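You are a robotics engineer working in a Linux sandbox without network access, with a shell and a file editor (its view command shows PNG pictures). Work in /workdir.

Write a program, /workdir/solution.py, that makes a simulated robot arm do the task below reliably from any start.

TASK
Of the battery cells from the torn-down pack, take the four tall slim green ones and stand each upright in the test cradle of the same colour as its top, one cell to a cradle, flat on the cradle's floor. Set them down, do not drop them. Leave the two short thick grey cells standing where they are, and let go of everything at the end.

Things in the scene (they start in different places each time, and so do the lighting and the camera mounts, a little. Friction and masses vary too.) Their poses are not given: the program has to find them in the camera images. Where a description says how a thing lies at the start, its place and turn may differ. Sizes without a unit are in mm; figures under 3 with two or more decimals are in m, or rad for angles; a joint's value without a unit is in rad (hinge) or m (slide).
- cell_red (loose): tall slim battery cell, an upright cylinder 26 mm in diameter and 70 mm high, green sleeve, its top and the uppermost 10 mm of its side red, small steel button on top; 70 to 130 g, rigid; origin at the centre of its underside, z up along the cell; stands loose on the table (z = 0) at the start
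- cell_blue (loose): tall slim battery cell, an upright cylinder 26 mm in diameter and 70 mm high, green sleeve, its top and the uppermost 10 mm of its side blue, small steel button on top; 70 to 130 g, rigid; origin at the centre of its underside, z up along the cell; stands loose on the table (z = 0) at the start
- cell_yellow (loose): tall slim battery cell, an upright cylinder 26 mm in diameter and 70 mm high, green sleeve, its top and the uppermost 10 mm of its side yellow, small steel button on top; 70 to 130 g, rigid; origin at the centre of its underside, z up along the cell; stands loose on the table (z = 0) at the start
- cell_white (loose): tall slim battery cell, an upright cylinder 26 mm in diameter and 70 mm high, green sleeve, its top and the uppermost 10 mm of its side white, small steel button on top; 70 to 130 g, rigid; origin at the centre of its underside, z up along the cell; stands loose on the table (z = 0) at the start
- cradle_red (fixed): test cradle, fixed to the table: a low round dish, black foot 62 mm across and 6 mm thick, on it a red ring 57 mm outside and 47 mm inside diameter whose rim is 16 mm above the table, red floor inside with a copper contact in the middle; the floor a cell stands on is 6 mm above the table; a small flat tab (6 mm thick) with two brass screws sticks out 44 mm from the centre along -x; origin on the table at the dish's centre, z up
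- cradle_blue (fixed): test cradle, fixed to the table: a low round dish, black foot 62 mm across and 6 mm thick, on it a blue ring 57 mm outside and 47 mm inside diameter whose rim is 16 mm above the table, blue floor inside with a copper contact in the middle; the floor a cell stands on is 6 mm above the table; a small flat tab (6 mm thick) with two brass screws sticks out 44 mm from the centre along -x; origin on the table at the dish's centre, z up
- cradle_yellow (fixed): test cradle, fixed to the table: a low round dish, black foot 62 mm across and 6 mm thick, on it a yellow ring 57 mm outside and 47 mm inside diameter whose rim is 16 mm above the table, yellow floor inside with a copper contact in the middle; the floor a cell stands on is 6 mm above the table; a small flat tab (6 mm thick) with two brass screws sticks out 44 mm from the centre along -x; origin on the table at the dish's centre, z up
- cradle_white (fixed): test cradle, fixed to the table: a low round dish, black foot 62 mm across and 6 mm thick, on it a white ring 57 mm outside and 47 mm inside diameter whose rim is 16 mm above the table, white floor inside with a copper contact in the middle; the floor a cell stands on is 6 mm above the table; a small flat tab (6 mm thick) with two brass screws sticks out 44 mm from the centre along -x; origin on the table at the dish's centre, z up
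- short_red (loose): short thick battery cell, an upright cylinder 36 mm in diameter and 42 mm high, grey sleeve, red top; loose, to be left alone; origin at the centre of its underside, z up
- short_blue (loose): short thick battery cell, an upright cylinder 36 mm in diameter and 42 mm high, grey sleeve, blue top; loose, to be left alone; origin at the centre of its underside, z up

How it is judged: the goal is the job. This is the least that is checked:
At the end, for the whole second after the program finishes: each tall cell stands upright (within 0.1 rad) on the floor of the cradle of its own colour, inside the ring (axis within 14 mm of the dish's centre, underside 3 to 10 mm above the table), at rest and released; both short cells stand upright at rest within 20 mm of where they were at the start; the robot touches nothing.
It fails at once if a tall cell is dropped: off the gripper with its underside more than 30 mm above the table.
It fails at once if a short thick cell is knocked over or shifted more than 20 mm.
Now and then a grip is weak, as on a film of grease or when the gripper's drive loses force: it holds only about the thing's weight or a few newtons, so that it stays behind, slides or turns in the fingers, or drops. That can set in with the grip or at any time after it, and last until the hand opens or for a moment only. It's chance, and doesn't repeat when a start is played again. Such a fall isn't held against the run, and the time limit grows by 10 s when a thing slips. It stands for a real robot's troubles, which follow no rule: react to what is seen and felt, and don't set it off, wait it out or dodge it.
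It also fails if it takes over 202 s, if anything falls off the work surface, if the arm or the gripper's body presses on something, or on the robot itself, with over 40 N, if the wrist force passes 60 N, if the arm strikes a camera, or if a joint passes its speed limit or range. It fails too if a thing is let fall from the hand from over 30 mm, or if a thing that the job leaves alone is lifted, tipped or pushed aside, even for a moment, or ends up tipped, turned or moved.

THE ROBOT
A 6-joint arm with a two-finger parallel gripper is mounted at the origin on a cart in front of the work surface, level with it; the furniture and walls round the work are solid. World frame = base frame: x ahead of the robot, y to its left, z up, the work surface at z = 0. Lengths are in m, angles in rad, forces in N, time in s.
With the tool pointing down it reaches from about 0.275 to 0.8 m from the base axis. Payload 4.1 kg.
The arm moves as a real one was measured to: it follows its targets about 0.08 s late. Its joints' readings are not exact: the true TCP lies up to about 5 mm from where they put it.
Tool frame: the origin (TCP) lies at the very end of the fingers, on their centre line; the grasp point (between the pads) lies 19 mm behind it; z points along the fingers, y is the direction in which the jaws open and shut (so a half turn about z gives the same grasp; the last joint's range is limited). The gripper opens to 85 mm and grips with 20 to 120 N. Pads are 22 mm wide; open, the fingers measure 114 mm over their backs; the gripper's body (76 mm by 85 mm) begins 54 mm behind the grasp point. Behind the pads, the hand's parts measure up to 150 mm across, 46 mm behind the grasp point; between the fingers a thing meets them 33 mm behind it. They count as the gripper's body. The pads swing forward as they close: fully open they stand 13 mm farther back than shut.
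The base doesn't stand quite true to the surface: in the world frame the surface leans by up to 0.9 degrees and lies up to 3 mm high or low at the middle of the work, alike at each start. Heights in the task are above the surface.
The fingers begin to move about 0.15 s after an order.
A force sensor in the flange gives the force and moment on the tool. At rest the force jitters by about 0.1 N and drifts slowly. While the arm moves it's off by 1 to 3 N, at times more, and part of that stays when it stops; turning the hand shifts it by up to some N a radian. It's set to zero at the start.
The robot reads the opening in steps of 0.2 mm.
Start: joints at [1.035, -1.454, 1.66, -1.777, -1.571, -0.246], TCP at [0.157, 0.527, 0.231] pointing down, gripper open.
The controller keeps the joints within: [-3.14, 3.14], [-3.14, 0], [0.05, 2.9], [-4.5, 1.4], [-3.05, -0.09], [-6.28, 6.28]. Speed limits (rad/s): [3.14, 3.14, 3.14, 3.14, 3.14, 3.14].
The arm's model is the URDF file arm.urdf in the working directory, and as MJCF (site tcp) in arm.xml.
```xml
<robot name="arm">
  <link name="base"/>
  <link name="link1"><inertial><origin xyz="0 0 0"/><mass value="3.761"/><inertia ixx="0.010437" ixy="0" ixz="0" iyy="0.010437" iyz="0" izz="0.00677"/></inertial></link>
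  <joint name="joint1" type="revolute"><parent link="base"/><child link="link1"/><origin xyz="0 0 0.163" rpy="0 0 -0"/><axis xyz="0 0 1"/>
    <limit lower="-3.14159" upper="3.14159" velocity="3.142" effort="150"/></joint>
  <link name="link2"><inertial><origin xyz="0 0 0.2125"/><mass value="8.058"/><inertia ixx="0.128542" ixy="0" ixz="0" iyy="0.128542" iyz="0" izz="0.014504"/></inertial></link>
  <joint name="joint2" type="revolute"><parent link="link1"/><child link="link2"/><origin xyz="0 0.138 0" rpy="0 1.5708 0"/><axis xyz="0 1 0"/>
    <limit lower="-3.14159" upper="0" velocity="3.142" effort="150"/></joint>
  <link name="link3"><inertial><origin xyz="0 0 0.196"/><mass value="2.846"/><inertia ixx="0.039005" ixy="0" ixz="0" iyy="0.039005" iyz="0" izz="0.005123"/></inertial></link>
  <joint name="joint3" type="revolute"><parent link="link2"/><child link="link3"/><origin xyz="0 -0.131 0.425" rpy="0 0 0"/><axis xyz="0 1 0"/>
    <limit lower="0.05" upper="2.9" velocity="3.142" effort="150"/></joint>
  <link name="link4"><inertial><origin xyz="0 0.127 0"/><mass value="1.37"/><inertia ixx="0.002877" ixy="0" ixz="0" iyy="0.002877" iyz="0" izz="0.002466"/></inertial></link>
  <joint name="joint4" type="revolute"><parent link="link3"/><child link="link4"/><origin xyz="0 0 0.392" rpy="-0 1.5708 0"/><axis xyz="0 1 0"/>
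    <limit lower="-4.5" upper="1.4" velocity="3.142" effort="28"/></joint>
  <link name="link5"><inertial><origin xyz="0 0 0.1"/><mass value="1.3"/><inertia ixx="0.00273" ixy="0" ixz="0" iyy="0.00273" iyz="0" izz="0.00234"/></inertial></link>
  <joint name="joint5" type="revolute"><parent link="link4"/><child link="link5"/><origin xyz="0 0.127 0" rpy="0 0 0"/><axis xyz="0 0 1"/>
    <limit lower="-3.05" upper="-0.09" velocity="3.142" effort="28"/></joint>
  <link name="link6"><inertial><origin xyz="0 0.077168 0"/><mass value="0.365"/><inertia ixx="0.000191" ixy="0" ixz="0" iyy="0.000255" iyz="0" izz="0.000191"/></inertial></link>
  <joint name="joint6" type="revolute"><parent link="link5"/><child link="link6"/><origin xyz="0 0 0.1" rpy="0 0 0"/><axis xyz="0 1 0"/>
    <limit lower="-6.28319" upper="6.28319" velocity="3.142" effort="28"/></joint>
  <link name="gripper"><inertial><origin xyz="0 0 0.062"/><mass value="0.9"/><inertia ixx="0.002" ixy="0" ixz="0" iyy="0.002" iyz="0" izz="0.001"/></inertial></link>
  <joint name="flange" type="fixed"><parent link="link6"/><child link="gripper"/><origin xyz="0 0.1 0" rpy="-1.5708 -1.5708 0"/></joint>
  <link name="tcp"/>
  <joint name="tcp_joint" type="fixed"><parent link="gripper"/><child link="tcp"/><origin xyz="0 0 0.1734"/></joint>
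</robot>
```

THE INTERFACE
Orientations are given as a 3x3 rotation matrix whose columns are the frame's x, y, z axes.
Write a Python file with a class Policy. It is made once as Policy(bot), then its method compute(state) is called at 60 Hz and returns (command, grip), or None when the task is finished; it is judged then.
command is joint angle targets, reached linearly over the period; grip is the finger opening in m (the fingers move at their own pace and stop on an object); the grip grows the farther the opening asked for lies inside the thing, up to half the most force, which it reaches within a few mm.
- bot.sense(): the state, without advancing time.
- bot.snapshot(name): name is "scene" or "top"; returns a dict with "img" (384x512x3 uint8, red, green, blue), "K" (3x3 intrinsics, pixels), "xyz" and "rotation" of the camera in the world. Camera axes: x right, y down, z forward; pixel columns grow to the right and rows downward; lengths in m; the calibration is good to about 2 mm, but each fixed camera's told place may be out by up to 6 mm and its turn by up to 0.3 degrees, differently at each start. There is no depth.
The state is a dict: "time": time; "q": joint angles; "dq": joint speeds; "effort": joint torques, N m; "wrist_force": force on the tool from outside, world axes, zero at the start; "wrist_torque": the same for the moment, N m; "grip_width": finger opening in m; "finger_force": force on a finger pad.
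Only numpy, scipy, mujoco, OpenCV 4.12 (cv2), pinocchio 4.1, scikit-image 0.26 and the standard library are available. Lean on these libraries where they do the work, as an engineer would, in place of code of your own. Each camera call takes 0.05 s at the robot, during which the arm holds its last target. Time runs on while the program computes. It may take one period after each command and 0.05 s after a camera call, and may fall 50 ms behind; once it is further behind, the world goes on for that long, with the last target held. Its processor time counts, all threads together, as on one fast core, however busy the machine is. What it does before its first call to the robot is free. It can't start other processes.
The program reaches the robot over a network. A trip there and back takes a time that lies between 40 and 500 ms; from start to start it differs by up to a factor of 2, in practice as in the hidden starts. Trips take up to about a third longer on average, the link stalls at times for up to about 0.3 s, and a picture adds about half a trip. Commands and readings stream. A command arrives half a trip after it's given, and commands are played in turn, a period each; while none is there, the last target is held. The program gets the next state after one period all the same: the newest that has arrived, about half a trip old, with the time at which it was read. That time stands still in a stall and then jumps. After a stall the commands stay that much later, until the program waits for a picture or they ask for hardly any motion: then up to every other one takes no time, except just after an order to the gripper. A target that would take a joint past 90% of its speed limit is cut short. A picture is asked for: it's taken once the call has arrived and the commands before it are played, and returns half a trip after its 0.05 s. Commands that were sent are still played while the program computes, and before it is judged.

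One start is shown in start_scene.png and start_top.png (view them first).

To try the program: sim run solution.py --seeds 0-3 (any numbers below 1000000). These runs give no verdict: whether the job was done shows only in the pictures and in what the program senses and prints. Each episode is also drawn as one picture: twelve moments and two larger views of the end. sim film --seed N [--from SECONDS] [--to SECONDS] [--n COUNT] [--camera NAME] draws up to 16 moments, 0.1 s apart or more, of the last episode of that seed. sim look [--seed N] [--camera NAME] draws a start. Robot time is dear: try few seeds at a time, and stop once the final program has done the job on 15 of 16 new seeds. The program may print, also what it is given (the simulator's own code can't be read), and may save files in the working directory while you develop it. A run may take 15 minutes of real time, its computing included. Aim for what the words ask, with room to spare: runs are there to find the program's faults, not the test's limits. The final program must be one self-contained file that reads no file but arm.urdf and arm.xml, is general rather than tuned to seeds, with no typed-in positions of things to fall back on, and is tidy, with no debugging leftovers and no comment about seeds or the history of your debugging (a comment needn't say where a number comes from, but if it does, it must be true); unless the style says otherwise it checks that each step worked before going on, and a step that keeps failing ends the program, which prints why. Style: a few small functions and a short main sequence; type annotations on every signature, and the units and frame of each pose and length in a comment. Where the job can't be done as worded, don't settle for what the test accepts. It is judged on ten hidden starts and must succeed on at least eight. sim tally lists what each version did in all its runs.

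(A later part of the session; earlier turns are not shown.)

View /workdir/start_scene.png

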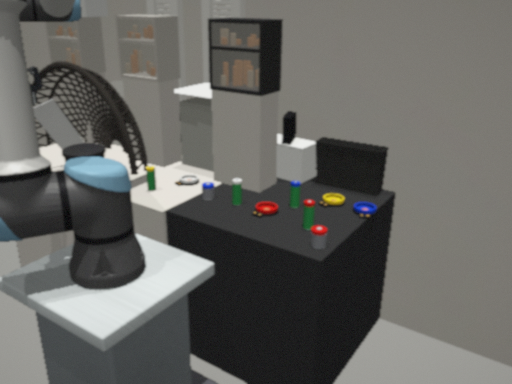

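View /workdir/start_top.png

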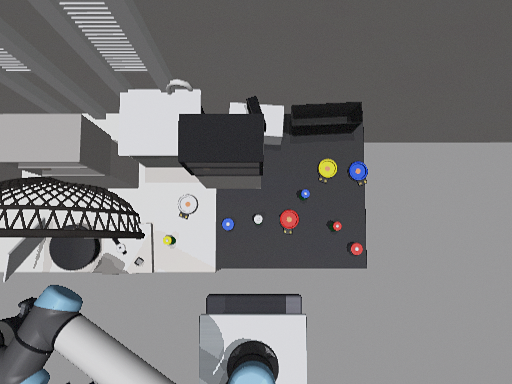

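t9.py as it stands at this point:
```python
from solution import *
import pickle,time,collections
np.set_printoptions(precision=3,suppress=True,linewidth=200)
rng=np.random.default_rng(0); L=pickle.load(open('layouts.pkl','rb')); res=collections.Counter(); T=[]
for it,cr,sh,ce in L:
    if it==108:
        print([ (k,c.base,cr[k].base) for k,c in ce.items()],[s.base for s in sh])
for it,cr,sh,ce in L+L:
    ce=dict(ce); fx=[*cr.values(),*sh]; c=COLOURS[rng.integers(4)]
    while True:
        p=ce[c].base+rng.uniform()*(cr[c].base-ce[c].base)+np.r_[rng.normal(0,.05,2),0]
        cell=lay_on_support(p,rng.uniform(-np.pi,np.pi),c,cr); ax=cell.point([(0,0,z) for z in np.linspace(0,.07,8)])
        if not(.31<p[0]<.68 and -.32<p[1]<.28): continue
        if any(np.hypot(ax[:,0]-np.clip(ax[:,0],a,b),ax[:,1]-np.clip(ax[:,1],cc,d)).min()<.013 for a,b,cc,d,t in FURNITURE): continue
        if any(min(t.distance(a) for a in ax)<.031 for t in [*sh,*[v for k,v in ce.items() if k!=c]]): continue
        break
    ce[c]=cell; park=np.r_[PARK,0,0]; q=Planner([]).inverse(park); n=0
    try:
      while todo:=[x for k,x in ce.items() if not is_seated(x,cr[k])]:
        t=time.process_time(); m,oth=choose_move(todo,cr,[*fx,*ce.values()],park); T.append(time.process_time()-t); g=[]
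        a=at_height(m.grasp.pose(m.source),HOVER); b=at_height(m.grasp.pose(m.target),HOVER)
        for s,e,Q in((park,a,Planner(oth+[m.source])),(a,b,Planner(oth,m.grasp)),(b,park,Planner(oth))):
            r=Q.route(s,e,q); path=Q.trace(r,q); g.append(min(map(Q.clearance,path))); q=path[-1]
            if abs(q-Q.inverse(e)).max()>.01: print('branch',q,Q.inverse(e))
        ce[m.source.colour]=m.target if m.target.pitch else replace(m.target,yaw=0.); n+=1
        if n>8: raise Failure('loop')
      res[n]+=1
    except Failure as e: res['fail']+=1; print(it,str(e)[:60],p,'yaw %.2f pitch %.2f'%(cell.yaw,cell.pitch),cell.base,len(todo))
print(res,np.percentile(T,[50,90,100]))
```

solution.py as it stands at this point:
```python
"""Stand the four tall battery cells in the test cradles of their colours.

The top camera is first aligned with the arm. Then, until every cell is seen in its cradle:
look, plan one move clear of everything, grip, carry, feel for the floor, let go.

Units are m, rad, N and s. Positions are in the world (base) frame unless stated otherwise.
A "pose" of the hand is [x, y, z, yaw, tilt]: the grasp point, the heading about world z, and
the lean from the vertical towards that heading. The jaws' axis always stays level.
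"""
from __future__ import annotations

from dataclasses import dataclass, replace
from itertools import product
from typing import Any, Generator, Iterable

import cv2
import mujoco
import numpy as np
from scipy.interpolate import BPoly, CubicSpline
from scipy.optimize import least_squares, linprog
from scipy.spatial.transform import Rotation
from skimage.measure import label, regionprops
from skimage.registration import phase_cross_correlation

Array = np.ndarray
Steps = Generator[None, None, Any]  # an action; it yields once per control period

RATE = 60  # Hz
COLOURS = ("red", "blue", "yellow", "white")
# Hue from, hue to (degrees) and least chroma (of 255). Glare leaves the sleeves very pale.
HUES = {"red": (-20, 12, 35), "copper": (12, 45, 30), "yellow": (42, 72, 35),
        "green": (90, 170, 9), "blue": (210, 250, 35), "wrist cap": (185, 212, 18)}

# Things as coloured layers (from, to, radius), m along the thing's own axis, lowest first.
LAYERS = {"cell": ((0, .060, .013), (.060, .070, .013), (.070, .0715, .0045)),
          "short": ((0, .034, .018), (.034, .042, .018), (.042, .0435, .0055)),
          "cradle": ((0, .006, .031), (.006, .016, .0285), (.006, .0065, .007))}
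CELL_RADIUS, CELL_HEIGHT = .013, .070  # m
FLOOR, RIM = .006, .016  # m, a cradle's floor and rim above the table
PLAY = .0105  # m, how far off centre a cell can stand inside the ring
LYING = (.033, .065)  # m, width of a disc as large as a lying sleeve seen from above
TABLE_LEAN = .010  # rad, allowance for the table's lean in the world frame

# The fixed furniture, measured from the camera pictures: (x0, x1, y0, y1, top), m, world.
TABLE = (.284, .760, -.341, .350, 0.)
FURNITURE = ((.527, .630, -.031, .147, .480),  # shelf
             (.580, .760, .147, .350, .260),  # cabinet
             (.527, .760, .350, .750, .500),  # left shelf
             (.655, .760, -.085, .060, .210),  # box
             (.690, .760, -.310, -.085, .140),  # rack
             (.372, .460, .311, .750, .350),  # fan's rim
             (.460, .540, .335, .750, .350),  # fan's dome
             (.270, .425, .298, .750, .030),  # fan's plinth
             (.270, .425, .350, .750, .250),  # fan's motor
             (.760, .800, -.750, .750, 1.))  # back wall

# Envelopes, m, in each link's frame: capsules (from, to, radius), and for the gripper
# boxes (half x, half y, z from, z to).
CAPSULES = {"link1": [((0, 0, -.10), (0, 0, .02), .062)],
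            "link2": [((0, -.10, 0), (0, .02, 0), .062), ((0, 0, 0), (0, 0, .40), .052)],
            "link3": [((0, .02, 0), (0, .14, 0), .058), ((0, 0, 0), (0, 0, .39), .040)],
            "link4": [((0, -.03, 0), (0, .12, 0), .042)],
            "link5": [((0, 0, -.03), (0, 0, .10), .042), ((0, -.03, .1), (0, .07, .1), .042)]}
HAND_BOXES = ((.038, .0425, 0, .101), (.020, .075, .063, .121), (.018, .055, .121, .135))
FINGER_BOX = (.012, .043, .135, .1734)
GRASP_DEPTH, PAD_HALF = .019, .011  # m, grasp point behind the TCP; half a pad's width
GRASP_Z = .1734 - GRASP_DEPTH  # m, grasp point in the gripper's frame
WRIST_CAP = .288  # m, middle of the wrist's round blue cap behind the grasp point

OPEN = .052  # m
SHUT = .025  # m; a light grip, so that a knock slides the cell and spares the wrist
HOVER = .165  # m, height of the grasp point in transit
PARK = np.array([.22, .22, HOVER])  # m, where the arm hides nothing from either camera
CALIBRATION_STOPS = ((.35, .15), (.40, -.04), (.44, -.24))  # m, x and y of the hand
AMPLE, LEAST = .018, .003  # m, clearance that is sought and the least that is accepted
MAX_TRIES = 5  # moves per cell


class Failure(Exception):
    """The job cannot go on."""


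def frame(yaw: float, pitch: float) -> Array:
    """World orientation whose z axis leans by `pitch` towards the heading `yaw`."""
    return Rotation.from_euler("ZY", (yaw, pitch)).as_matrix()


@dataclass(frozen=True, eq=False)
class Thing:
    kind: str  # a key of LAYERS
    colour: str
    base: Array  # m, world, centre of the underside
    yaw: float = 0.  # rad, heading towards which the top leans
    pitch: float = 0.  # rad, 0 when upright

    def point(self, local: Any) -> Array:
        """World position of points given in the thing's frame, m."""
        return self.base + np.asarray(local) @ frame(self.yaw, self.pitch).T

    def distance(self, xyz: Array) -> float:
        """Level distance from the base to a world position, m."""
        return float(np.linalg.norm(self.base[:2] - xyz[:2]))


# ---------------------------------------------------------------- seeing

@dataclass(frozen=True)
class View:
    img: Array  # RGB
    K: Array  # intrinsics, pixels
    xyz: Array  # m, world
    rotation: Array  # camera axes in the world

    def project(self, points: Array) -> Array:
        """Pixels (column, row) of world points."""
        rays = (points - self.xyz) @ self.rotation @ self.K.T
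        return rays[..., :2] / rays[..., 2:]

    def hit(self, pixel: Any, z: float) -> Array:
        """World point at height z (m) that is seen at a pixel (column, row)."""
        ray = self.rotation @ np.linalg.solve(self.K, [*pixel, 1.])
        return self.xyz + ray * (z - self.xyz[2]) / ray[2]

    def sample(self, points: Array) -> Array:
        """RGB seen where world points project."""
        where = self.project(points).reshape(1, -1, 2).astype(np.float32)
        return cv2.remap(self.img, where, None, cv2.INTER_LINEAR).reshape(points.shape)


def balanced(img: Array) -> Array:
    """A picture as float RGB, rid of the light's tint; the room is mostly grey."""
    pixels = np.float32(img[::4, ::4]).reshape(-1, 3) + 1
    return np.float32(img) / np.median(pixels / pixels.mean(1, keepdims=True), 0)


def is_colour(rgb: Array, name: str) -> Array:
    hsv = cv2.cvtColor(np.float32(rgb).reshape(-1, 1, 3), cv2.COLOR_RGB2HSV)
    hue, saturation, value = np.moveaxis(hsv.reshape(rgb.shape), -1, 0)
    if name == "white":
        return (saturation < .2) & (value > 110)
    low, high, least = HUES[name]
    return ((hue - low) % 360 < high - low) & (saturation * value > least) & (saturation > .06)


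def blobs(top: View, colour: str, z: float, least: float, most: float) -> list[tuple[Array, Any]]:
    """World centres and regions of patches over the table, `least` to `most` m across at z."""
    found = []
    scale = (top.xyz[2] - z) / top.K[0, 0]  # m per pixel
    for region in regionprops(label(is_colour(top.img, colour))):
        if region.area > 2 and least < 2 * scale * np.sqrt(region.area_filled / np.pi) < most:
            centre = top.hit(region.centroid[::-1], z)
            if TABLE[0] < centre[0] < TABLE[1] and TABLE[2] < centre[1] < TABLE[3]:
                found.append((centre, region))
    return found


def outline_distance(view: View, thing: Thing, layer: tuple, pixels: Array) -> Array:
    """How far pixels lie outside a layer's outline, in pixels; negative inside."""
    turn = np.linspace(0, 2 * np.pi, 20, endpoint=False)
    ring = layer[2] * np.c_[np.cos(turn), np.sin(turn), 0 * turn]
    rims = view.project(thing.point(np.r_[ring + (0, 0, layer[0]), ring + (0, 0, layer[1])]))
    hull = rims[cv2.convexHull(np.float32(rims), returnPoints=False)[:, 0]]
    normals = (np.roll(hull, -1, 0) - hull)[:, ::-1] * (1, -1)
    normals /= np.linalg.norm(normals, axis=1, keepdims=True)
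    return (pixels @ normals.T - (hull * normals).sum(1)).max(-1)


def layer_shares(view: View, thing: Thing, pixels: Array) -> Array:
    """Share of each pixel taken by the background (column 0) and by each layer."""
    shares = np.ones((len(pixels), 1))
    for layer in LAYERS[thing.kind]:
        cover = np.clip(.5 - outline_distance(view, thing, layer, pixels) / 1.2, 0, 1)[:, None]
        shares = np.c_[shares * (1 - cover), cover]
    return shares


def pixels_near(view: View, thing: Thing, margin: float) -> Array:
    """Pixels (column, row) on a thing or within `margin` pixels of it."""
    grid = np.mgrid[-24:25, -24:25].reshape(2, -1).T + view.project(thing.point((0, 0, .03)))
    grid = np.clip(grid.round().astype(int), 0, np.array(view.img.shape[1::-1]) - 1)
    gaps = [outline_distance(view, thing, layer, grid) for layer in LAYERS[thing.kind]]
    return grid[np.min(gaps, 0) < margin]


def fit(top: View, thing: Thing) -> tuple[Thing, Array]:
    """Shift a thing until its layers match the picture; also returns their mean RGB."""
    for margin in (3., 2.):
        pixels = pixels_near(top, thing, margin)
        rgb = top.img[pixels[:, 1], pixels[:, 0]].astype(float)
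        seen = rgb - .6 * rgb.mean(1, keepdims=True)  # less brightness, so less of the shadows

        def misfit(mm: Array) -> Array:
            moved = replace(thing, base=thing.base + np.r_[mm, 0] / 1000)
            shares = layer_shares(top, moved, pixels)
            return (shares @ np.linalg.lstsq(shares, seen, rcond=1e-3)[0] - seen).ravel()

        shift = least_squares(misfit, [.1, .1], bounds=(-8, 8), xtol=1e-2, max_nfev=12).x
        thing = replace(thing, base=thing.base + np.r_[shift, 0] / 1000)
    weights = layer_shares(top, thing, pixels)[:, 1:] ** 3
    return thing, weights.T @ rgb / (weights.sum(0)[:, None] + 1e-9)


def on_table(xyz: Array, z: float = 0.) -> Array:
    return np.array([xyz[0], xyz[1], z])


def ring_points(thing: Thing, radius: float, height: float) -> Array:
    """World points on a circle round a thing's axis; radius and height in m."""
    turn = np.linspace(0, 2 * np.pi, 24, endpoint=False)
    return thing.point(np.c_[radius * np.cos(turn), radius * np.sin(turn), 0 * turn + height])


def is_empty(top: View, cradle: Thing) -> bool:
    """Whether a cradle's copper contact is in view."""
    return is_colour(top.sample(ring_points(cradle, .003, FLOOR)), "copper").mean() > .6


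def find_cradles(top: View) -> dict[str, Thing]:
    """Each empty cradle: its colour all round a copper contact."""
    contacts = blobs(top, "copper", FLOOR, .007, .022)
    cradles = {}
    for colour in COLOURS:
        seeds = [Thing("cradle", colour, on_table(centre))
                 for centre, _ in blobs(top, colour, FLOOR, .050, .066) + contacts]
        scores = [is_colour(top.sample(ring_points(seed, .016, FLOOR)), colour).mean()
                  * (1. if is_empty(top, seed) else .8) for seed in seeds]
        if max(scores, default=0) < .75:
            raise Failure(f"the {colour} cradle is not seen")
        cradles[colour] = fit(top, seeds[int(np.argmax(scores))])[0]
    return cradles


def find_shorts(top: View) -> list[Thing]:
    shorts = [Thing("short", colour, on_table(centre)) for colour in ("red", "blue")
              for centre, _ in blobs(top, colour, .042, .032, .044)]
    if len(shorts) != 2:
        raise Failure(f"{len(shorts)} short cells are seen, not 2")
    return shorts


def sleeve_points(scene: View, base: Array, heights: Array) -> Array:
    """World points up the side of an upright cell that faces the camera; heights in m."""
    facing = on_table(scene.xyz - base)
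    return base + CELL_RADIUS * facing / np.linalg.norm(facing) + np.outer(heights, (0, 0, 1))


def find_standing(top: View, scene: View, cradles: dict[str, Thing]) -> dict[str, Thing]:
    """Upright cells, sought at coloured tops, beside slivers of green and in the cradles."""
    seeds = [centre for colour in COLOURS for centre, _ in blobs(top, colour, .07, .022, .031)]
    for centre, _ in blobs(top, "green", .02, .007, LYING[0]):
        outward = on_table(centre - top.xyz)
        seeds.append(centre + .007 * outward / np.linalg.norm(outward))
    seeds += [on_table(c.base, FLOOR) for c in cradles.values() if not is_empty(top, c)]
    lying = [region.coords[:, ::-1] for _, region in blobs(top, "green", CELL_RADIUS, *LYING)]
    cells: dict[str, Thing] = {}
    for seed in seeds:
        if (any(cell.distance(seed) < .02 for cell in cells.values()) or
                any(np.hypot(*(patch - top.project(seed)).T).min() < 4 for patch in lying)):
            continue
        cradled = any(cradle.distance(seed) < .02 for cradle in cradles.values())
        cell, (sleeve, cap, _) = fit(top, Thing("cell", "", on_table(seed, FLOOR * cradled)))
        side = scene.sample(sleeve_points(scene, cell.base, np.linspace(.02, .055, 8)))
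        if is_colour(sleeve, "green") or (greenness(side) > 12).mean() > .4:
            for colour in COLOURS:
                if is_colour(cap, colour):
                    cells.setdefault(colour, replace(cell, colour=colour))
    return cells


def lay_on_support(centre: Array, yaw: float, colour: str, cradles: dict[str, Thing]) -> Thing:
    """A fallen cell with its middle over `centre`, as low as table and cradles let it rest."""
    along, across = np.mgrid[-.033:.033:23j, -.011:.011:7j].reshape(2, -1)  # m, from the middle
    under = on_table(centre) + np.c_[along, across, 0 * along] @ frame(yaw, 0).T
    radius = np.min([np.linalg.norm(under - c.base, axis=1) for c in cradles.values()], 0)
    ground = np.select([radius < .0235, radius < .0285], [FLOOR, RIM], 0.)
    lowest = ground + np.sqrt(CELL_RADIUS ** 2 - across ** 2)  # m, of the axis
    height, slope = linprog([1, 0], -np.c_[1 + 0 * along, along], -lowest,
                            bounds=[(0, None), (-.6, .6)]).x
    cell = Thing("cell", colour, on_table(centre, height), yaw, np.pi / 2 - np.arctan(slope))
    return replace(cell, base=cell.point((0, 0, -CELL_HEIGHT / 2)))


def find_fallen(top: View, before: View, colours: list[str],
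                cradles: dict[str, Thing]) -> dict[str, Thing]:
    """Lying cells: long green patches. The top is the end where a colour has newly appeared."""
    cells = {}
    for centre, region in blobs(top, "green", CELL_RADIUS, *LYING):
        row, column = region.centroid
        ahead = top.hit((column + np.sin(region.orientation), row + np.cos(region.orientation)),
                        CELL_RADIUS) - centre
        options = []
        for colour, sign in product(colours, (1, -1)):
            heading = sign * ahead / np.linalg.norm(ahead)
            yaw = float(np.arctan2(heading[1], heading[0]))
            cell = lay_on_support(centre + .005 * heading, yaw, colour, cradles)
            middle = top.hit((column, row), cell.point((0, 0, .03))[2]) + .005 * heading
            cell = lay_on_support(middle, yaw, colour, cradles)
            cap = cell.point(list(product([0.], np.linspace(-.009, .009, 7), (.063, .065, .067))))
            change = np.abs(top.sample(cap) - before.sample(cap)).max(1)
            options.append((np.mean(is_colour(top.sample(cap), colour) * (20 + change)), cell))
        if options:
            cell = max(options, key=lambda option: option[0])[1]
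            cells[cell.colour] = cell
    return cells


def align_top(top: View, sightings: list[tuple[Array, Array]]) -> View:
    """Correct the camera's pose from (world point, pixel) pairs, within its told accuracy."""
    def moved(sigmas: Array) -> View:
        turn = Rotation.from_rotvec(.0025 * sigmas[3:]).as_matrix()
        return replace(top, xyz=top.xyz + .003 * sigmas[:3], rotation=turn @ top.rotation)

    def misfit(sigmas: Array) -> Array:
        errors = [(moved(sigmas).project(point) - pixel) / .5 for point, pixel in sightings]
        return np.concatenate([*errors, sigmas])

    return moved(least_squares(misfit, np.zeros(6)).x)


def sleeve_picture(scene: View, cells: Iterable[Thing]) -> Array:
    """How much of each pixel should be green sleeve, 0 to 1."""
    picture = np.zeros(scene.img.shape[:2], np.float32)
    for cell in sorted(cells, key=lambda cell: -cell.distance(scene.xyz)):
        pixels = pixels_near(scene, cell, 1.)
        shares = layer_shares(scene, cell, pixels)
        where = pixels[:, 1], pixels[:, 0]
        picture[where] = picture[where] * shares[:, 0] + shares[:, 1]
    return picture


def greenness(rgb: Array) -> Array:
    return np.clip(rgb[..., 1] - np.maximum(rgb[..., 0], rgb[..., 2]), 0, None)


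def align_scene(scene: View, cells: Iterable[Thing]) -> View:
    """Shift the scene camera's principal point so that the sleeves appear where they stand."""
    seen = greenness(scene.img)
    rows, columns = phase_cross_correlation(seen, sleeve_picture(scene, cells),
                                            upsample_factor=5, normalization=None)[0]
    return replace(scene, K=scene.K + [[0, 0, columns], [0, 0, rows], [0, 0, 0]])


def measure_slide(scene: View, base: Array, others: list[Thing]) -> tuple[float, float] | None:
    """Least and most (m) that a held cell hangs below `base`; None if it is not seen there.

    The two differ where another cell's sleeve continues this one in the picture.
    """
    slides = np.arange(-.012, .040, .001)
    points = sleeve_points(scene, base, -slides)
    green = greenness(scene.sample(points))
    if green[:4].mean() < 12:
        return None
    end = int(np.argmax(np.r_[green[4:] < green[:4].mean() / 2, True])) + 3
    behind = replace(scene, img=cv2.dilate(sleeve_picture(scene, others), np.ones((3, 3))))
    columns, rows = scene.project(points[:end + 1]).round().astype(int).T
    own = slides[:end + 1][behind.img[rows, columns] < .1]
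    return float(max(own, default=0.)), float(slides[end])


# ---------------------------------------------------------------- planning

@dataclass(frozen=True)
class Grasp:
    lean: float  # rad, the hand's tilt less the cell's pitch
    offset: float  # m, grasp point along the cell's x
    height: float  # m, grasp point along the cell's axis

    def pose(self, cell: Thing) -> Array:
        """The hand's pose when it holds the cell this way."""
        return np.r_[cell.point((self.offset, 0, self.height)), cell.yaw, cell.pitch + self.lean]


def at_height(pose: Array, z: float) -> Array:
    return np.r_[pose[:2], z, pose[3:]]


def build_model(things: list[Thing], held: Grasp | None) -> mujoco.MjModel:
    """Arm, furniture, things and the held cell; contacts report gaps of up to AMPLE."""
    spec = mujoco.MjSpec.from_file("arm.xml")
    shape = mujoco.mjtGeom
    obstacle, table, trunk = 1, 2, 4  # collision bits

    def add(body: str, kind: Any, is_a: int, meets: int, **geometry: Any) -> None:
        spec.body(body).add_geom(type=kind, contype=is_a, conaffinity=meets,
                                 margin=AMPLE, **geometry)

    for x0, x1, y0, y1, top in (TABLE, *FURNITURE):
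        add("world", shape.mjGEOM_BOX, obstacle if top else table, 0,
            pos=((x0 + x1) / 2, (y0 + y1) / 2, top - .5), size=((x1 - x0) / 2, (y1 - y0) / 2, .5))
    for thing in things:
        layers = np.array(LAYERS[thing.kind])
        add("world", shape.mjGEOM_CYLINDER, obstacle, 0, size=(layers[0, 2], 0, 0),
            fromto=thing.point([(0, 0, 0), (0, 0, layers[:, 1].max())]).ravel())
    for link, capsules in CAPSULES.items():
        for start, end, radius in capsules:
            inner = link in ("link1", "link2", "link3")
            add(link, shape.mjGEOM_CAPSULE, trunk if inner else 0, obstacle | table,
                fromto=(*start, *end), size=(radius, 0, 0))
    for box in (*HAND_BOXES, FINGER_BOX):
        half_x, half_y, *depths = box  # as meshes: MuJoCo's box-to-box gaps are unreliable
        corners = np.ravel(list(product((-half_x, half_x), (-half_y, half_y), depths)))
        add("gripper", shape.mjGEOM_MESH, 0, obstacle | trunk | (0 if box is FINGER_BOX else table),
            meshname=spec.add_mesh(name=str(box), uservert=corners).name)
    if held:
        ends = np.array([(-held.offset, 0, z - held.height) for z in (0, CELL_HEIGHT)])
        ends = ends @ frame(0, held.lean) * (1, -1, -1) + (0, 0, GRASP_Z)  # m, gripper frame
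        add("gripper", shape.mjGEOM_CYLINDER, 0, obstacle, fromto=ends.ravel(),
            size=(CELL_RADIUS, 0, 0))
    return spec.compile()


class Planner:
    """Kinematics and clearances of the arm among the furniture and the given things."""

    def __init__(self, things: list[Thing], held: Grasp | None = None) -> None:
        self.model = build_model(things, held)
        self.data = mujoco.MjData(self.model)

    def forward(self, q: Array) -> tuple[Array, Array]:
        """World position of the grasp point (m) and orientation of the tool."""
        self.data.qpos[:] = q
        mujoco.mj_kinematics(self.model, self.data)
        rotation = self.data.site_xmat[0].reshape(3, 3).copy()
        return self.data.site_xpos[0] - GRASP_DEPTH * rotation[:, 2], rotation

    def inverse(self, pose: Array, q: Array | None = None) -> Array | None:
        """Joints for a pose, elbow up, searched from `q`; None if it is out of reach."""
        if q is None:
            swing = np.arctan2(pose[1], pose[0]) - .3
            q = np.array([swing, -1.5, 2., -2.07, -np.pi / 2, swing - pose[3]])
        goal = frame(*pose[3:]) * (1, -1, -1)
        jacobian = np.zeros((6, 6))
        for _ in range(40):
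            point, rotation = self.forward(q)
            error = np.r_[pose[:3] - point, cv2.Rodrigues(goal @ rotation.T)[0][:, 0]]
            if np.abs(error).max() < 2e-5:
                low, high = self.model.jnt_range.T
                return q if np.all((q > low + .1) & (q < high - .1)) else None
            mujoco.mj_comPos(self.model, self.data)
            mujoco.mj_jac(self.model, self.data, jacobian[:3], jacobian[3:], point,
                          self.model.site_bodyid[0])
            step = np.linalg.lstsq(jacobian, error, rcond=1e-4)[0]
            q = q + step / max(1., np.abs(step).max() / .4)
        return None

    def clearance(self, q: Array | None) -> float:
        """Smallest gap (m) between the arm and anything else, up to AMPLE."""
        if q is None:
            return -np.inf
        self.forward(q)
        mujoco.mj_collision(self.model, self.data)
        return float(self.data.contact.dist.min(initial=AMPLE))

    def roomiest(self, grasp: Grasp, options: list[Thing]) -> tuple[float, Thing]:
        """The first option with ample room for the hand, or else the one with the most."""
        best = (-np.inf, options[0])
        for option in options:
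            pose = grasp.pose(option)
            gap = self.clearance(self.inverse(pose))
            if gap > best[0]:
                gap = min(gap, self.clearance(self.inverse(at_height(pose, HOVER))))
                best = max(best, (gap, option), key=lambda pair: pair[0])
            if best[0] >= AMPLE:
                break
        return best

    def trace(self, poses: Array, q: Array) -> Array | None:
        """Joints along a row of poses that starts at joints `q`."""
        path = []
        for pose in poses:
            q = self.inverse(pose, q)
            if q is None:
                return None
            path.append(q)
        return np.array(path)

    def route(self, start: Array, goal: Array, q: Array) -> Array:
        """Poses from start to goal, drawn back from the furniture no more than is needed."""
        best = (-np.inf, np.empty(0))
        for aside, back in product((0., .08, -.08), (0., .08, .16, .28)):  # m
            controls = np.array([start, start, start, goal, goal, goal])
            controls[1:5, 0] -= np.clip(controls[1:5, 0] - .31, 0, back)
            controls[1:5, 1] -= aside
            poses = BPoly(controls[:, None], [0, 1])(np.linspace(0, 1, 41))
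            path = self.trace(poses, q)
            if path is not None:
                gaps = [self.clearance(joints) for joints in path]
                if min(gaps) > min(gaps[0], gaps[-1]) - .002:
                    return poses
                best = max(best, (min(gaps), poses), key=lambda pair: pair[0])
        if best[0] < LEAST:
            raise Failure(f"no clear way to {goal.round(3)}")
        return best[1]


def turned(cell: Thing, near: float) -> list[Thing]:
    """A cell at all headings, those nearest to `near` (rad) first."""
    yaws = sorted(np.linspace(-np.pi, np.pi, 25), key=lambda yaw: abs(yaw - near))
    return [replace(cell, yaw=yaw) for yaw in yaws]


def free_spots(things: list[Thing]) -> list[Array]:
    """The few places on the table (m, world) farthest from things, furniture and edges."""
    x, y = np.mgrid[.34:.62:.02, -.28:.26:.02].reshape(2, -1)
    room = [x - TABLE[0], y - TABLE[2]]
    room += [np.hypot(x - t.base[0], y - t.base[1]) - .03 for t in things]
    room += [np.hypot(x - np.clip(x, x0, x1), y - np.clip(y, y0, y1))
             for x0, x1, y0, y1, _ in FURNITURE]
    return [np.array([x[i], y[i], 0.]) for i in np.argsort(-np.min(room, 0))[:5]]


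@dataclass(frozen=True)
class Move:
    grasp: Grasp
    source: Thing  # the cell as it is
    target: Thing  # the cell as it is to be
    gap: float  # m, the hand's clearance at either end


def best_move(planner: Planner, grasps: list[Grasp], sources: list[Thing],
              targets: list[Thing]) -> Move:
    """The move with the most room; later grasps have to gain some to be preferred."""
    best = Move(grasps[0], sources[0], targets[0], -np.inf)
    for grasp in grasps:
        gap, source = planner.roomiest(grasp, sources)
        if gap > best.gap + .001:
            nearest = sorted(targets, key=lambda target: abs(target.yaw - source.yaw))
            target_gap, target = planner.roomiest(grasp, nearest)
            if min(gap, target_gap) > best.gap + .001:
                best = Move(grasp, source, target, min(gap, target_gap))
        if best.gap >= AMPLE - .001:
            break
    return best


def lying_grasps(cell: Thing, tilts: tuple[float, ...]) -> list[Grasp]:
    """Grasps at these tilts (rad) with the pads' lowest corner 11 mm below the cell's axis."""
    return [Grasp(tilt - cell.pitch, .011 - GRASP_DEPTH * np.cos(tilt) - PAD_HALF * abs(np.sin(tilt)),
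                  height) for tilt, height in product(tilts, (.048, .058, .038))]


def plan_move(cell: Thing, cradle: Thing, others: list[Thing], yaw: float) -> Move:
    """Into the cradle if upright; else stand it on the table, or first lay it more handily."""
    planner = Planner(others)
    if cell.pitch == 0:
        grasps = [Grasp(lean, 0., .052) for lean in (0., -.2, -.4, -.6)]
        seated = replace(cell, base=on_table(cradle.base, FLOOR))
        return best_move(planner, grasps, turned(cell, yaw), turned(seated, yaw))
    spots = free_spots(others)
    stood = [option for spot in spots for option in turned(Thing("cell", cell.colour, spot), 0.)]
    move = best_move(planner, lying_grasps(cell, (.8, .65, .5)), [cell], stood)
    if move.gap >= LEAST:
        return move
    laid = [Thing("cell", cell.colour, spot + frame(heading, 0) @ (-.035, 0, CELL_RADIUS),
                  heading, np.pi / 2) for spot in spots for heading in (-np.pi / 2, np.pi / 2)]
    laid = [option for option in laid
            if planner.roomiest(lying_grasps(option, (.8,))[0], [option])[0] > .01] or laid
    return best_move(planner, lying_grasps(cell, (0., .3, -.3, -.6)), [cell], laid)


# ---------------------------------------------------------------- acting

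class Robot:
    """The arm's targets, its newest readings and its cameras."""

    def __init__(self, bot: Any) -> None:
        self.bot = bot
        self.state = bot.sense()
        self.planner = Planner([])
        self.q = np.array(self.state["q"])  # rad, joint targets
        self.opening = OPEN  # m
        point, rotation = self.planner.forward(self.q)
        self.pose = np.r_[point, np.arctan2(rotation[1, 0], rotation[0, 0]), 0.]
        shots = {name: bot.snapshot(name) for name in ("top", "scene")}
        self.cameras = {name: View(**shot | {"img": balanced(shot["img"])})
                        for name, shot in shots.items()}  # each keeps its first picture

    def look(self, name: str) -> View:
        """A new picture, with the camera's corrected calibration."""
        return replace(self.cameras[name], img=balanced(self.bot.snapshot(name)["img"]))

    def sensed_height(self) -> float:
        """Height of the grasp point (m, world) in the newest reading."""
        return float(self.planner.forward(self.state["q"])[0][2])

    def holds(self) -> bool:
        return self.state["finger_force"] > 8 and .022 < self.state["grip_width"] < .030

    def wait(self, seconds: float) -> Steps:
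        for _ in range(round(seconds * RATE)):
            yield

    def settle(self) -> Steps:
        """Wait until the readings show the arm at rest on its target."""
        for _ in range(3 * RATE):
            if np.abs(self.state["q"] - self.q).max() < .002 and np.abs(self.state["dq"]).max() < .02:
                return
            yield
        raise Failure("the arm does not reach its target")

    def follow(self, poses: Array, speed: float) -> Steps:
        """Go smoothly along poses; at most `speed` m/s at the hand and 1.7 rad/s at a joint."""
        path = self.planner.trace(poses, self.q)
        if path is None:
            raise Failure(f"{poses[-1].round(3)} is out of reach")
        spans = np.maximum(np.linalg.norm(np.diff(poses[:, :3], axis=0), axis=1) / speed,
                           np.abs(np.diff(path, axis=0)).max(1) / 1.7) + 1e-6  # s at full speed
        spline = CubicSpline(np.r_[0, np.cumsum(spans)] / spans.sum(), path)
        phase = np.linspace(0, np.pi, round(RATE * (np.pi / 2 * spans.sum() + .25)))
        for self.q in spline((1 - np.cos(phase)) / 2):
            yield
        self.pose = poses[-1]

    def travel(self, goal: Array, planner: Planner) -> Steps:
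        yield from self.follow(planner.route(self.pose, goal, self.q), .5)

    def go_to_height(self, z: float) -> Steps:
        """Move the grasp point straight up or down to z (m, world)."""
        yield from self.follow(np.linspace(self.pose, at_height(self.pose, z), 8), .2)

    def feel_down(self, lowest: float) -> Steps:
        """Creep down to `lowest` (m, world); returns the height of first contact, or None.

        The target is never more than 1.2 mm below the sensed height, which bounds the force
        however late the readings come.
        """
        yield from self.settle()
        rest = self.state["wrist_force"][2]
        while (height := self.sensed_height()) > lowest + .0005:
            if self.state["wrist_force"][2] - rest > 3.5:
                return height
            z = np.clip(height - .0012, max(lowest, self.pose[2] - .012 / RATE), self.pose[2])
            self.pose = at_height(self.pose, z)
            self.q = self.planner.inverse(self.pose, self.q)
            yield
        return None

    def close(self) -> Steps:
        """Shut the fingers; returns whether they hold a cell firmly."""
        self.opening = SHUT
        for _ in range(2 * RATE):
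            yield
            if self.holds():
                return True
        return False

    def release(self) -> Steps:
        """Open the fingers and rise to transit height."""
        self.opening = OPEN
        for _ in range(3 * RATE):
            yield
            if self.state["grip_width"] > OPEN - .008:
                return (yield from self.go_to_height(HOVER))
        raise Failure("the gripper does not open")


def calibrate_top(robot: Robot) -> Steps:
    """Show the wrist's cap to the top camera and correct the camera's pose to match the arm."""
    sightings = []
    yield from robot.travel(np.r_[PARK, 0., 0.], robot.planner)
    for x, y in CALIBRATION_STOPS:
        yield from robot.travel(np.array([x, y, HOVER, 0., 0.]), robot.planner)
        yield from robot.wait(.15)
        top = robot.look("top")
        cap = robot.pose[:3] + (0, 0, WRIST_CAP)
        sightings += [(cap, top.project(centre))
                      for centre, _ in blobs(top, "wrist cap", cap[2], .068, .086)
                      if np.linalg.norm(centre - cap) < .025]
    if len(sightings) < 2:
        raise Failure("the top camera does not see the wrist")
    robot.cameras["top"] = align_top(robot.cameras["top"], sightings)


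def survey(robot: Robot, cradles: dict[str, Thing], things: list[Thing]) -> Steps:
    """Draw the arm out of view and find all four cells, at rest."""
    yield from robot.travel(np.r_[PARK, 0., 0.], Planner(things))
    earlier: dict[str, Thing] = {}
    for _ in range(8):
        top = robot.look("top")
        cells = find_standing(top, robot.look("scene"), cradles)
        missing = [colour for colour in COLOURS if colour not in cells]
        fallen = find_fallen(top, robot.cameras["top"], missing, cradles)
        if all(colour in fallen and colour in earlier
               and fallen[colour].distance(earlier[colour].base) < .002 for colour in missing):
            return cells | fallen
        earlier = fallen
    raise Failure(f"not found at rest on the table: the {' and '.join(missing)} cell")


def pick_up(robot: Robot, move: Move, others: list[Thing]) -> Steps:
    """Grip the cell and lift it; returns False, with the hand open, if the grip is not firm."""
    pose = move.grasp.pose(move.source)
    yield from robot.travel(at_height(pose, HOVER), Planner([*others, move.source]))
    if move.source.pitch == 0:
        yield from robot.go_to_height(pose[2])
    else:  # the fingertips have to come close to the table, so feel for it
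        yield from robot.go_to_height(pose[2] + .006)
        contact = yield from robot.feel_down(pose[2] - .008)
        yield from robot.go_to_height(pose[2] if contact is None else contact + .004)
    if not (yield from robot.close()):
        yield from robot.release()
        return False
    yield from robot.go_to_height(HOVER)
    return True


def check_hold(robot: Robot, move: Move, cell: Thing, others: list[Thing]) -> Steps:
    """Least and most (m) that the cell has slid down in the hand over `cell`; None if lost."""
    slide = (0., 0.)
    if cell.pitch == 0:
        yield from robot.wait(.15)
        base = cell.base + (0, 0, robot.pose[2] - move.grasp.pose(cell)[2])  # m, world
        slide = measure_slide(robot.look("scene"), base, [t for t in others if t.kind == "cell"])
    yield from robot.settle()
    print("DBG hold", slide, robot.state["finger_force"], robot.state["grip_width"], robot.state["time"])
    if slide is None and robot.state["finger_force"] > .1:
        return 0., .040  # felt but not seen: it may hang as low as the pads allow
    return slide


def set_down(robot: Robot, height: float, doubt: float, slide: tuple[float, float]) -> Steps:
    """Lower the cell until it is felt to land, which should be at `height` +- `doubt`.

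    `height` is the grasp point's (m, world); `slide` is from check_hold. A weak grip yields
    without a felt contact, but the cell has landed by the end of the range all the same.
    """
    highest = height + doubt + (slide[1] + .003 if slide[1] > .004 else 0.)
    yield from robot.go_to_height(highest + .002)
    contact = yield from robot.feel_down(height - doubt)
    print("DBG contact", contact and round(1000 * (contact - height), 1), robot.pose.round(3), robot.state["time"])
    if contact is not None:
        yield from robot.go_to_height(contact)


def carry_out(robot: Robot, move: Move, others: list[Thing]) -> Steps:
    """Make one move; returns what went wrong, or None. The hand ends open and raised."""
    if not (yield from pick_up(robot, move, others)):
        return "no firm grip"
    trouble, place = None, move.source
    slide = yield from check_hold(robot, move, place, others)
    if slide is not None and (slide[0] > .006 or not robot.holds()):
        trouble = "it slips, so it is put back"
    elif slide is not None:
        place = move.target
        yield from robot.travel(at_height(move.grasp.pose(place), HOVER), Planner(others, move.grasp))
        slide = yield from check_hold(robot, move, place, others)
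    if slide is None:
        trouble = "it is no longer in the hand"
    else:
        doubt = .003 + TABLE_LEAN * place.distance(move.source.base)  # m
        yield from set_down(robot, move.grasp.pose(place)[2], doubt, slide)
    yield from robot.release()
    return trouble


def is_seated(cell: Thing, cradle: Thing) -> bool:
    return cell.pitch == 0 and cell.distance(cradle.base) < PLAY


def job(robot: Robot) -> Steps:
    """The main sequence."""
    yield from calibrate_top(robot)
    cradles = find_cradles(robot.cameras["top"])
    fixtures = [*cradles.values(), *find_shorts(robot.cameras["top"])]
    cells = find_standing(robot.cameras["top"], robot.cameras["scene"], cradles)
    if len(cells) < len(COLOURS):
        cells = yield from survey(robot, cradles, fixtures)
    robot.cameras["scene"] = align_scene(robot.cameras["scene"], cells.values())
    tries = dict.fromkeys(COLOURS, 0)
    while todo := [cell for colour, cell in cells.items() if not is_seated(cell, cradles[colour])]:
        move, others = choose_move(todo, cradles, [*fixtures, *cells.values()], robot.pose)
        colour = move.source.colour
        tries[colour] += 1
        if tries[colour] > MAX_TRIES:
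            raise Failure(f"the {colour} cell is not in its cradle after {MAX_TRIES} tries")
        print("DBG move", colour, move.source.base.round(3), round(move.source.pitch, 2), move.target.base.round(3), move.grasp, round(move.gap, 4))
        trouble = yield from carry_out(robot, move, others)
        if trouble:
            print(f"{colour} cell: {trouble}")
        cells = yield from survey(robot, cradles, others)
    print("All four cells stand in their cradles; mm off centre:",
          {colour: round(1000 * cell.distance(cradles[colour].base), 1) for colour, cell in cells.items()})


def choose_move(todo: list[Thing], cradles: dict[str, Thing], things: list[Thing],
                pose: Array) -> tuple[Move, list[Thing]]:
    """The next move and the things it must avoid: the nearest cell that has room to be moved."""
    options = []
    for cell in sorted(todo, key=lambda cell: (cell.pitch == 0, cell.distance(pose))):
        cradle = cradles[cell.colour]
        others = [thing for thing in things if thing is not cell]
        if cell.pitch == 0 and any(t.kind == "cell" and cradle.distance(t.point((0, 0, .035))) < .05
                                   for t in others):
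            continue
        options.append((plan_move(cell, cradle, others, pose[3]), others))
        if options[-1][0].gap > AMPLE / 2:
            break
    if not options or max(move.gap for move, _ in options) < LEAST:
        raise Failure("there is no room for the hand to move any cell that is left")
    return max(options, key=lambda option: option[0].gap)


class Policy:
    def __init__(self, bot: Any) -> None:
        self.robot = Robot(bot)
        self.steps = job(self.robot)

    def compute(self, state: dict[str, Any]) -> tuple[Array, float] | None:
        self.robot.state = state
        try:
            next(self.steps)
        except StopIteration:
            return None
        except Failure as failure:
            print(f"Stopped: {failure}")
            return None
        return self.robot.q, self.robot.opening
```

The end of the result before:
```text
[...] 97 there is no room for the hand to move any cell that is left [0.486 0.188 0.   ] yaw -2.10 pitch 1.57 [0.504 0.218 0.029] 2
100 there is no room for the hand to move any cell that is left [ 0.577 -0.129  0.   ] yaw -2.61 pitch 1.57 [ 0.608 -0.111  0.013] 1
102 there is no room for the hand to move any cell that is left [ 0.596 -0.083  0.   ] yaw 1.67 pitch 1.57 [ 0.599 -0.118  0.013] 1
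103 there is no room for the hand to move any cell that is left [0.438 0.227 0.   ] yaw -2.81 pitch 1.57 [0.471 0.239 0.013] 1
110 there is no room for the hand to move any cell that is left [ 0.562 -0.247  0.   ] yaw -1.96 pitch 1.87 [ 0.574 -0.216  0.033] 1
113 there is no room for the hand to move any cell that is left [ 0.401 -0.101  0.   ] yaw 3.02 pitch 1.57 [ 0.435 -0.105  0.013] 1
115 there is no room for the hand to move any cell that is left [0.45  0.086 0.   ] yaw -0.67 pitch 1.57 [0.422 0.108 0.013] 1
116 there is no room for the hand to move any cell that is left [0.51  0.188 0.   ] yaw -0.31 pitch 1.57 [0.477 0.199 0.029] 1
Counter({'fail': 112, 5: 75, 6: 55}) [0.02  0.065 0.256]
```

```bash
cd /workdir; python - <<'E'
s=open('solution.py').read()
s=s.replace('''# boxes (half x, half y, z from, z to).''','''# boxes (half x, y from, y to, z from, z to), mirrored in y.''')
a=s.index("HAND_BOXES ="); b=s.index("GRASP_DEPTH, PAD")
s=s[:a]+'''HAND_BOXES = ((.038, 0, .0425, 0, .101), (.020, 0, .075, .063, .112))
FINGER_BOXES = ((.018, 0, .034, .112, .131), (.012, 0, .016, .131, .1734))  # y from the pad's face
'''+s[b:]
a=s.index("    for box in (*HAND_BOXES"); b=s.index("    if held:")
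s=s[:a]+'''    for side, box in product((1, -1), HAND_BOXES + FINGER_BOXES):
        half_x, y0, y1, z0, z1 = box  # as meshes: MuJoCo's box-to-box gaps are unreliable
        finger = box in FINGER_BOXES
        widths = (side * y0, side * y1) if not finger else (side * CELL_RADIUS, side * (OPEN / 2 + y1))
        corners = np.ravel(list(product((-half_x, half_x), widths, (z0, z1))))
        add("gripper", shape.mjGEOM_MESH, 0, obstacle | trunk | (0 if finger else table),
            meshname=spec.add_mesh(name=f"{side}{box}", uservert=corners).name)
'''+s[b:]
s=s.replace("OPEN = .052","OPEN = .044")
open('sol2.py','w').write(s)
s=open('t9.py').read().replace("from solution","from sol2")
s=s.replace("print(it,str(e)[:60],p,'yaw %.2f pitch %.2f'%(cell.yaw,cell.pitch),cell.base,len(todo))","why(ce,c,fx,e)")
s=s.replace("rng=np","""def why(ce,c,fx,e):
    cell=ce[c]; oth=fx+[v for k,v in ce.items() if k!=c]; P=Planner(oth)
    if cell.pitch==0: print('upright',e); return
    G=lying_grasps(cell,(.8,.5,0,.3,-.3,-.6)); g=max(G,key=lambda g:P.roomiest(g,[cell])[0]); gap=P.clearance(P.inverse(g.pose(cell)))
    if gap>=LEAST: print('target',gap,str(e)[:30]); return
    i=P.data.contact.dist.argmin(); a,b=sorted(P.data.contact.geom[i]); n=len(FURNITURE)+1
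    print('source %.3f'%gap,'furn%d'%a if a<n else oth[a-n].kind if a-n<len(oth) else 'self',b-n-len(oth),'z %.3f'%cell.point((0,0,.035))[2])
rng=np""")
open('t9b.py','w').write(s)
E
OMP_NUM_THREADS=1 python t9b.py | sort
```

```text
Counter({'fail': 107, 5: 81, 6: 54}) [0.017 0.062 0.233]
[('red', array([ 0.523, -0.155,  0.   ]), array([ 0.635, -0.246,  0.   ])), ('blue', array([0.403, 0.261, 0.   ]), array([ 0.411, -0.125,  0.   ])), ('yellow', array([ 0.656, -0.161,  0.   ]), array([ 0.444, -0.002,  0.   ])), ('white', array([0.409, 0.208, 0.   ]), array([ 0.479, -0.306,  0.   ]))] [array([ 0.344, -0.278,  0.   ]), array([ 0.482, -0.078,  0.   ])]
source -0.000 cradle 15 z 0.027
source -0.000 cradle 15 z 0.027
source -0.001 cradle 15 z 0.013
source -0.001 cradle 15 z 0.013
source -0.002 cradle 11 z 0.020
source -0.002 cradle 15 z 0.013
source -0.002 short 11 z 0.013
source -0.002 short 15 z 0.013
source -0.003 furn1 13 z 0.021
source -0.003 furn1 7 z 0.013
source -0.004 cradle 15 z 0.013
source -0.004 cradle 15 z 0.023
source -0.004 furn1 10 z 0.022
source -0.004 furn1 13 z 0.025
source -0.004 furn1 13 z 0.029
source -0.004 furn4 9 z 0.013
source -0.005 cradle 11 z 0.013
source -0.005 cradle 15 z 0.013
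source -0.005 cradle 15 z 0.013
source -0.005 furn6 13 z 0.013
source -0.006 short 15 z 0.023
source -0.007 short 11 z 0.013
source -0.008 cell 13 z 0.013
source -0.008 cradle 15 z 0.013
source -0.008 furn1 13 z 0.013
source -0.008 furn1 9 z 0.027
source -0.008 short 11 z 0.013
source -0.009 cradle 15 z 0.013
source -0.009 furn5 9 z 0.013
source -0.009 short 11 z 0.021
source -0.011 cell 8 z 0.013
source -0.011 cradle 11 z 0.013
source -0.013 cradle 15 z 0.013
source -0.014 cradle 11 z 0.013
source -0.014 cradle 11 z 0.013
source -0.014 cradle 11 z 0.013
source -0.014 cradle 11 z 0.013
source -0.014 cradle 11 z 0.013
source -0.014 cradle 15 z 0.013
source -0.014 cradle 15 z 0.013
source -0.014 cradle 15 z 0.013
source -0.014 cradle 15 z 0.013
source -0.014 cradle 15 z 0.013
source -0.014 furn1 13 z 0.013
source -0.014 furn6 7 z 0.013
source -0.014 short 11 z 0.013
source -0.015 furn1 14 z 0.013
source -0.015 furn1 6 z 0.013
source -0.018 furn1 9 z 0.028
source -0.018 furn4 13 z 0.013
source -0.019 furn1 13 z 0.021
source -0.019 furn1 9 z 0.013
source -0.019 furn5 13 z 0.013
source -0.022 furn1 13 z 0.013
source -0.024 cell 9 z 0.018
source -0.025 furn4 9 z 0.020
source -0.032 furn1 13 z 0.013
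source -0.035 furn1 9 z 0.029
source 0.001 cradle 11 z 0.022
source 0.001 cradle 11 z 0.022
source 0.001 cradle 11 z 0.029
source 0.001 cradle 15 z 0.013
source 0.001 cradle 15 z 0.028
source 0.001 furn6 9 z 0.013
source 0.002 cell 13 z 0.013
source 0.002 cradle 11 z 0.013
source 0.002 cradle 11 z 0.023
source 0.002 cradle 11 z 0.023
source 0.002 cradle 11 z 0.028
source 0.002 cradle 11 z 0.029
source 0.002 cradle 11 z 0.029
source 0.002 cradle 11 z 0.029
source 0.002 cradle 11 z 0.029
source 0.002 cradle 11 z 0.029
source 0.002 cradle 11 z 0.029
source 0.002 cradle 11 z 0.029
source 0.002 cradle 11 z 0.029
source 0.002 cradle 11 z 0.029
source 0.002 cradle 11 z 0.029
source 0.002 cradle 15 z 0.013
source 0.002 cradle 15 z 0.029
source 0.002 cradle 15 z 0.029
source 0.002 cradle 15 z 0.029
source 0.002 cradle 15 z 0.029
source 0.002 cradle 15 z 0.029
source 0.002 furn1 15 z 0.028
source 0.003 cradle 11 z 0.027
source 0.003 cradle 11 z 0.029
source 0.003 cradle 15 z 0.022
source 0.003 furn1 11 z 0.013
source 0.003 short 10 z 0.013
target 0.0031034386189823723 there is no room for the hand 
target 0.004507825498178235 there is no room for the hand 
target 0.018 loop
target 0.018 no clear way to [0.22  0.22  0
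upright there is no room for the hand to move any cell that is left
upright there is no room for the hand to move any cell that is left
upright there is no room for the hand to move any cell that is left
upright there is no room for the hand to move any cell that is left
upright there is no room for the hand to move any cell that is left
upright there is no room for the hand to move any cell that is left
upright there is no room for the hand to move any cell that is left
upright there is no room for the hand to move any cell that is left
upright there is no room for the hand to move any cell that is left
upright there is no room for the hand to move any cell that is left
upright there is no room for the hand to move any cell that is left
upright there is no room for the hand to move any cell that is left
```

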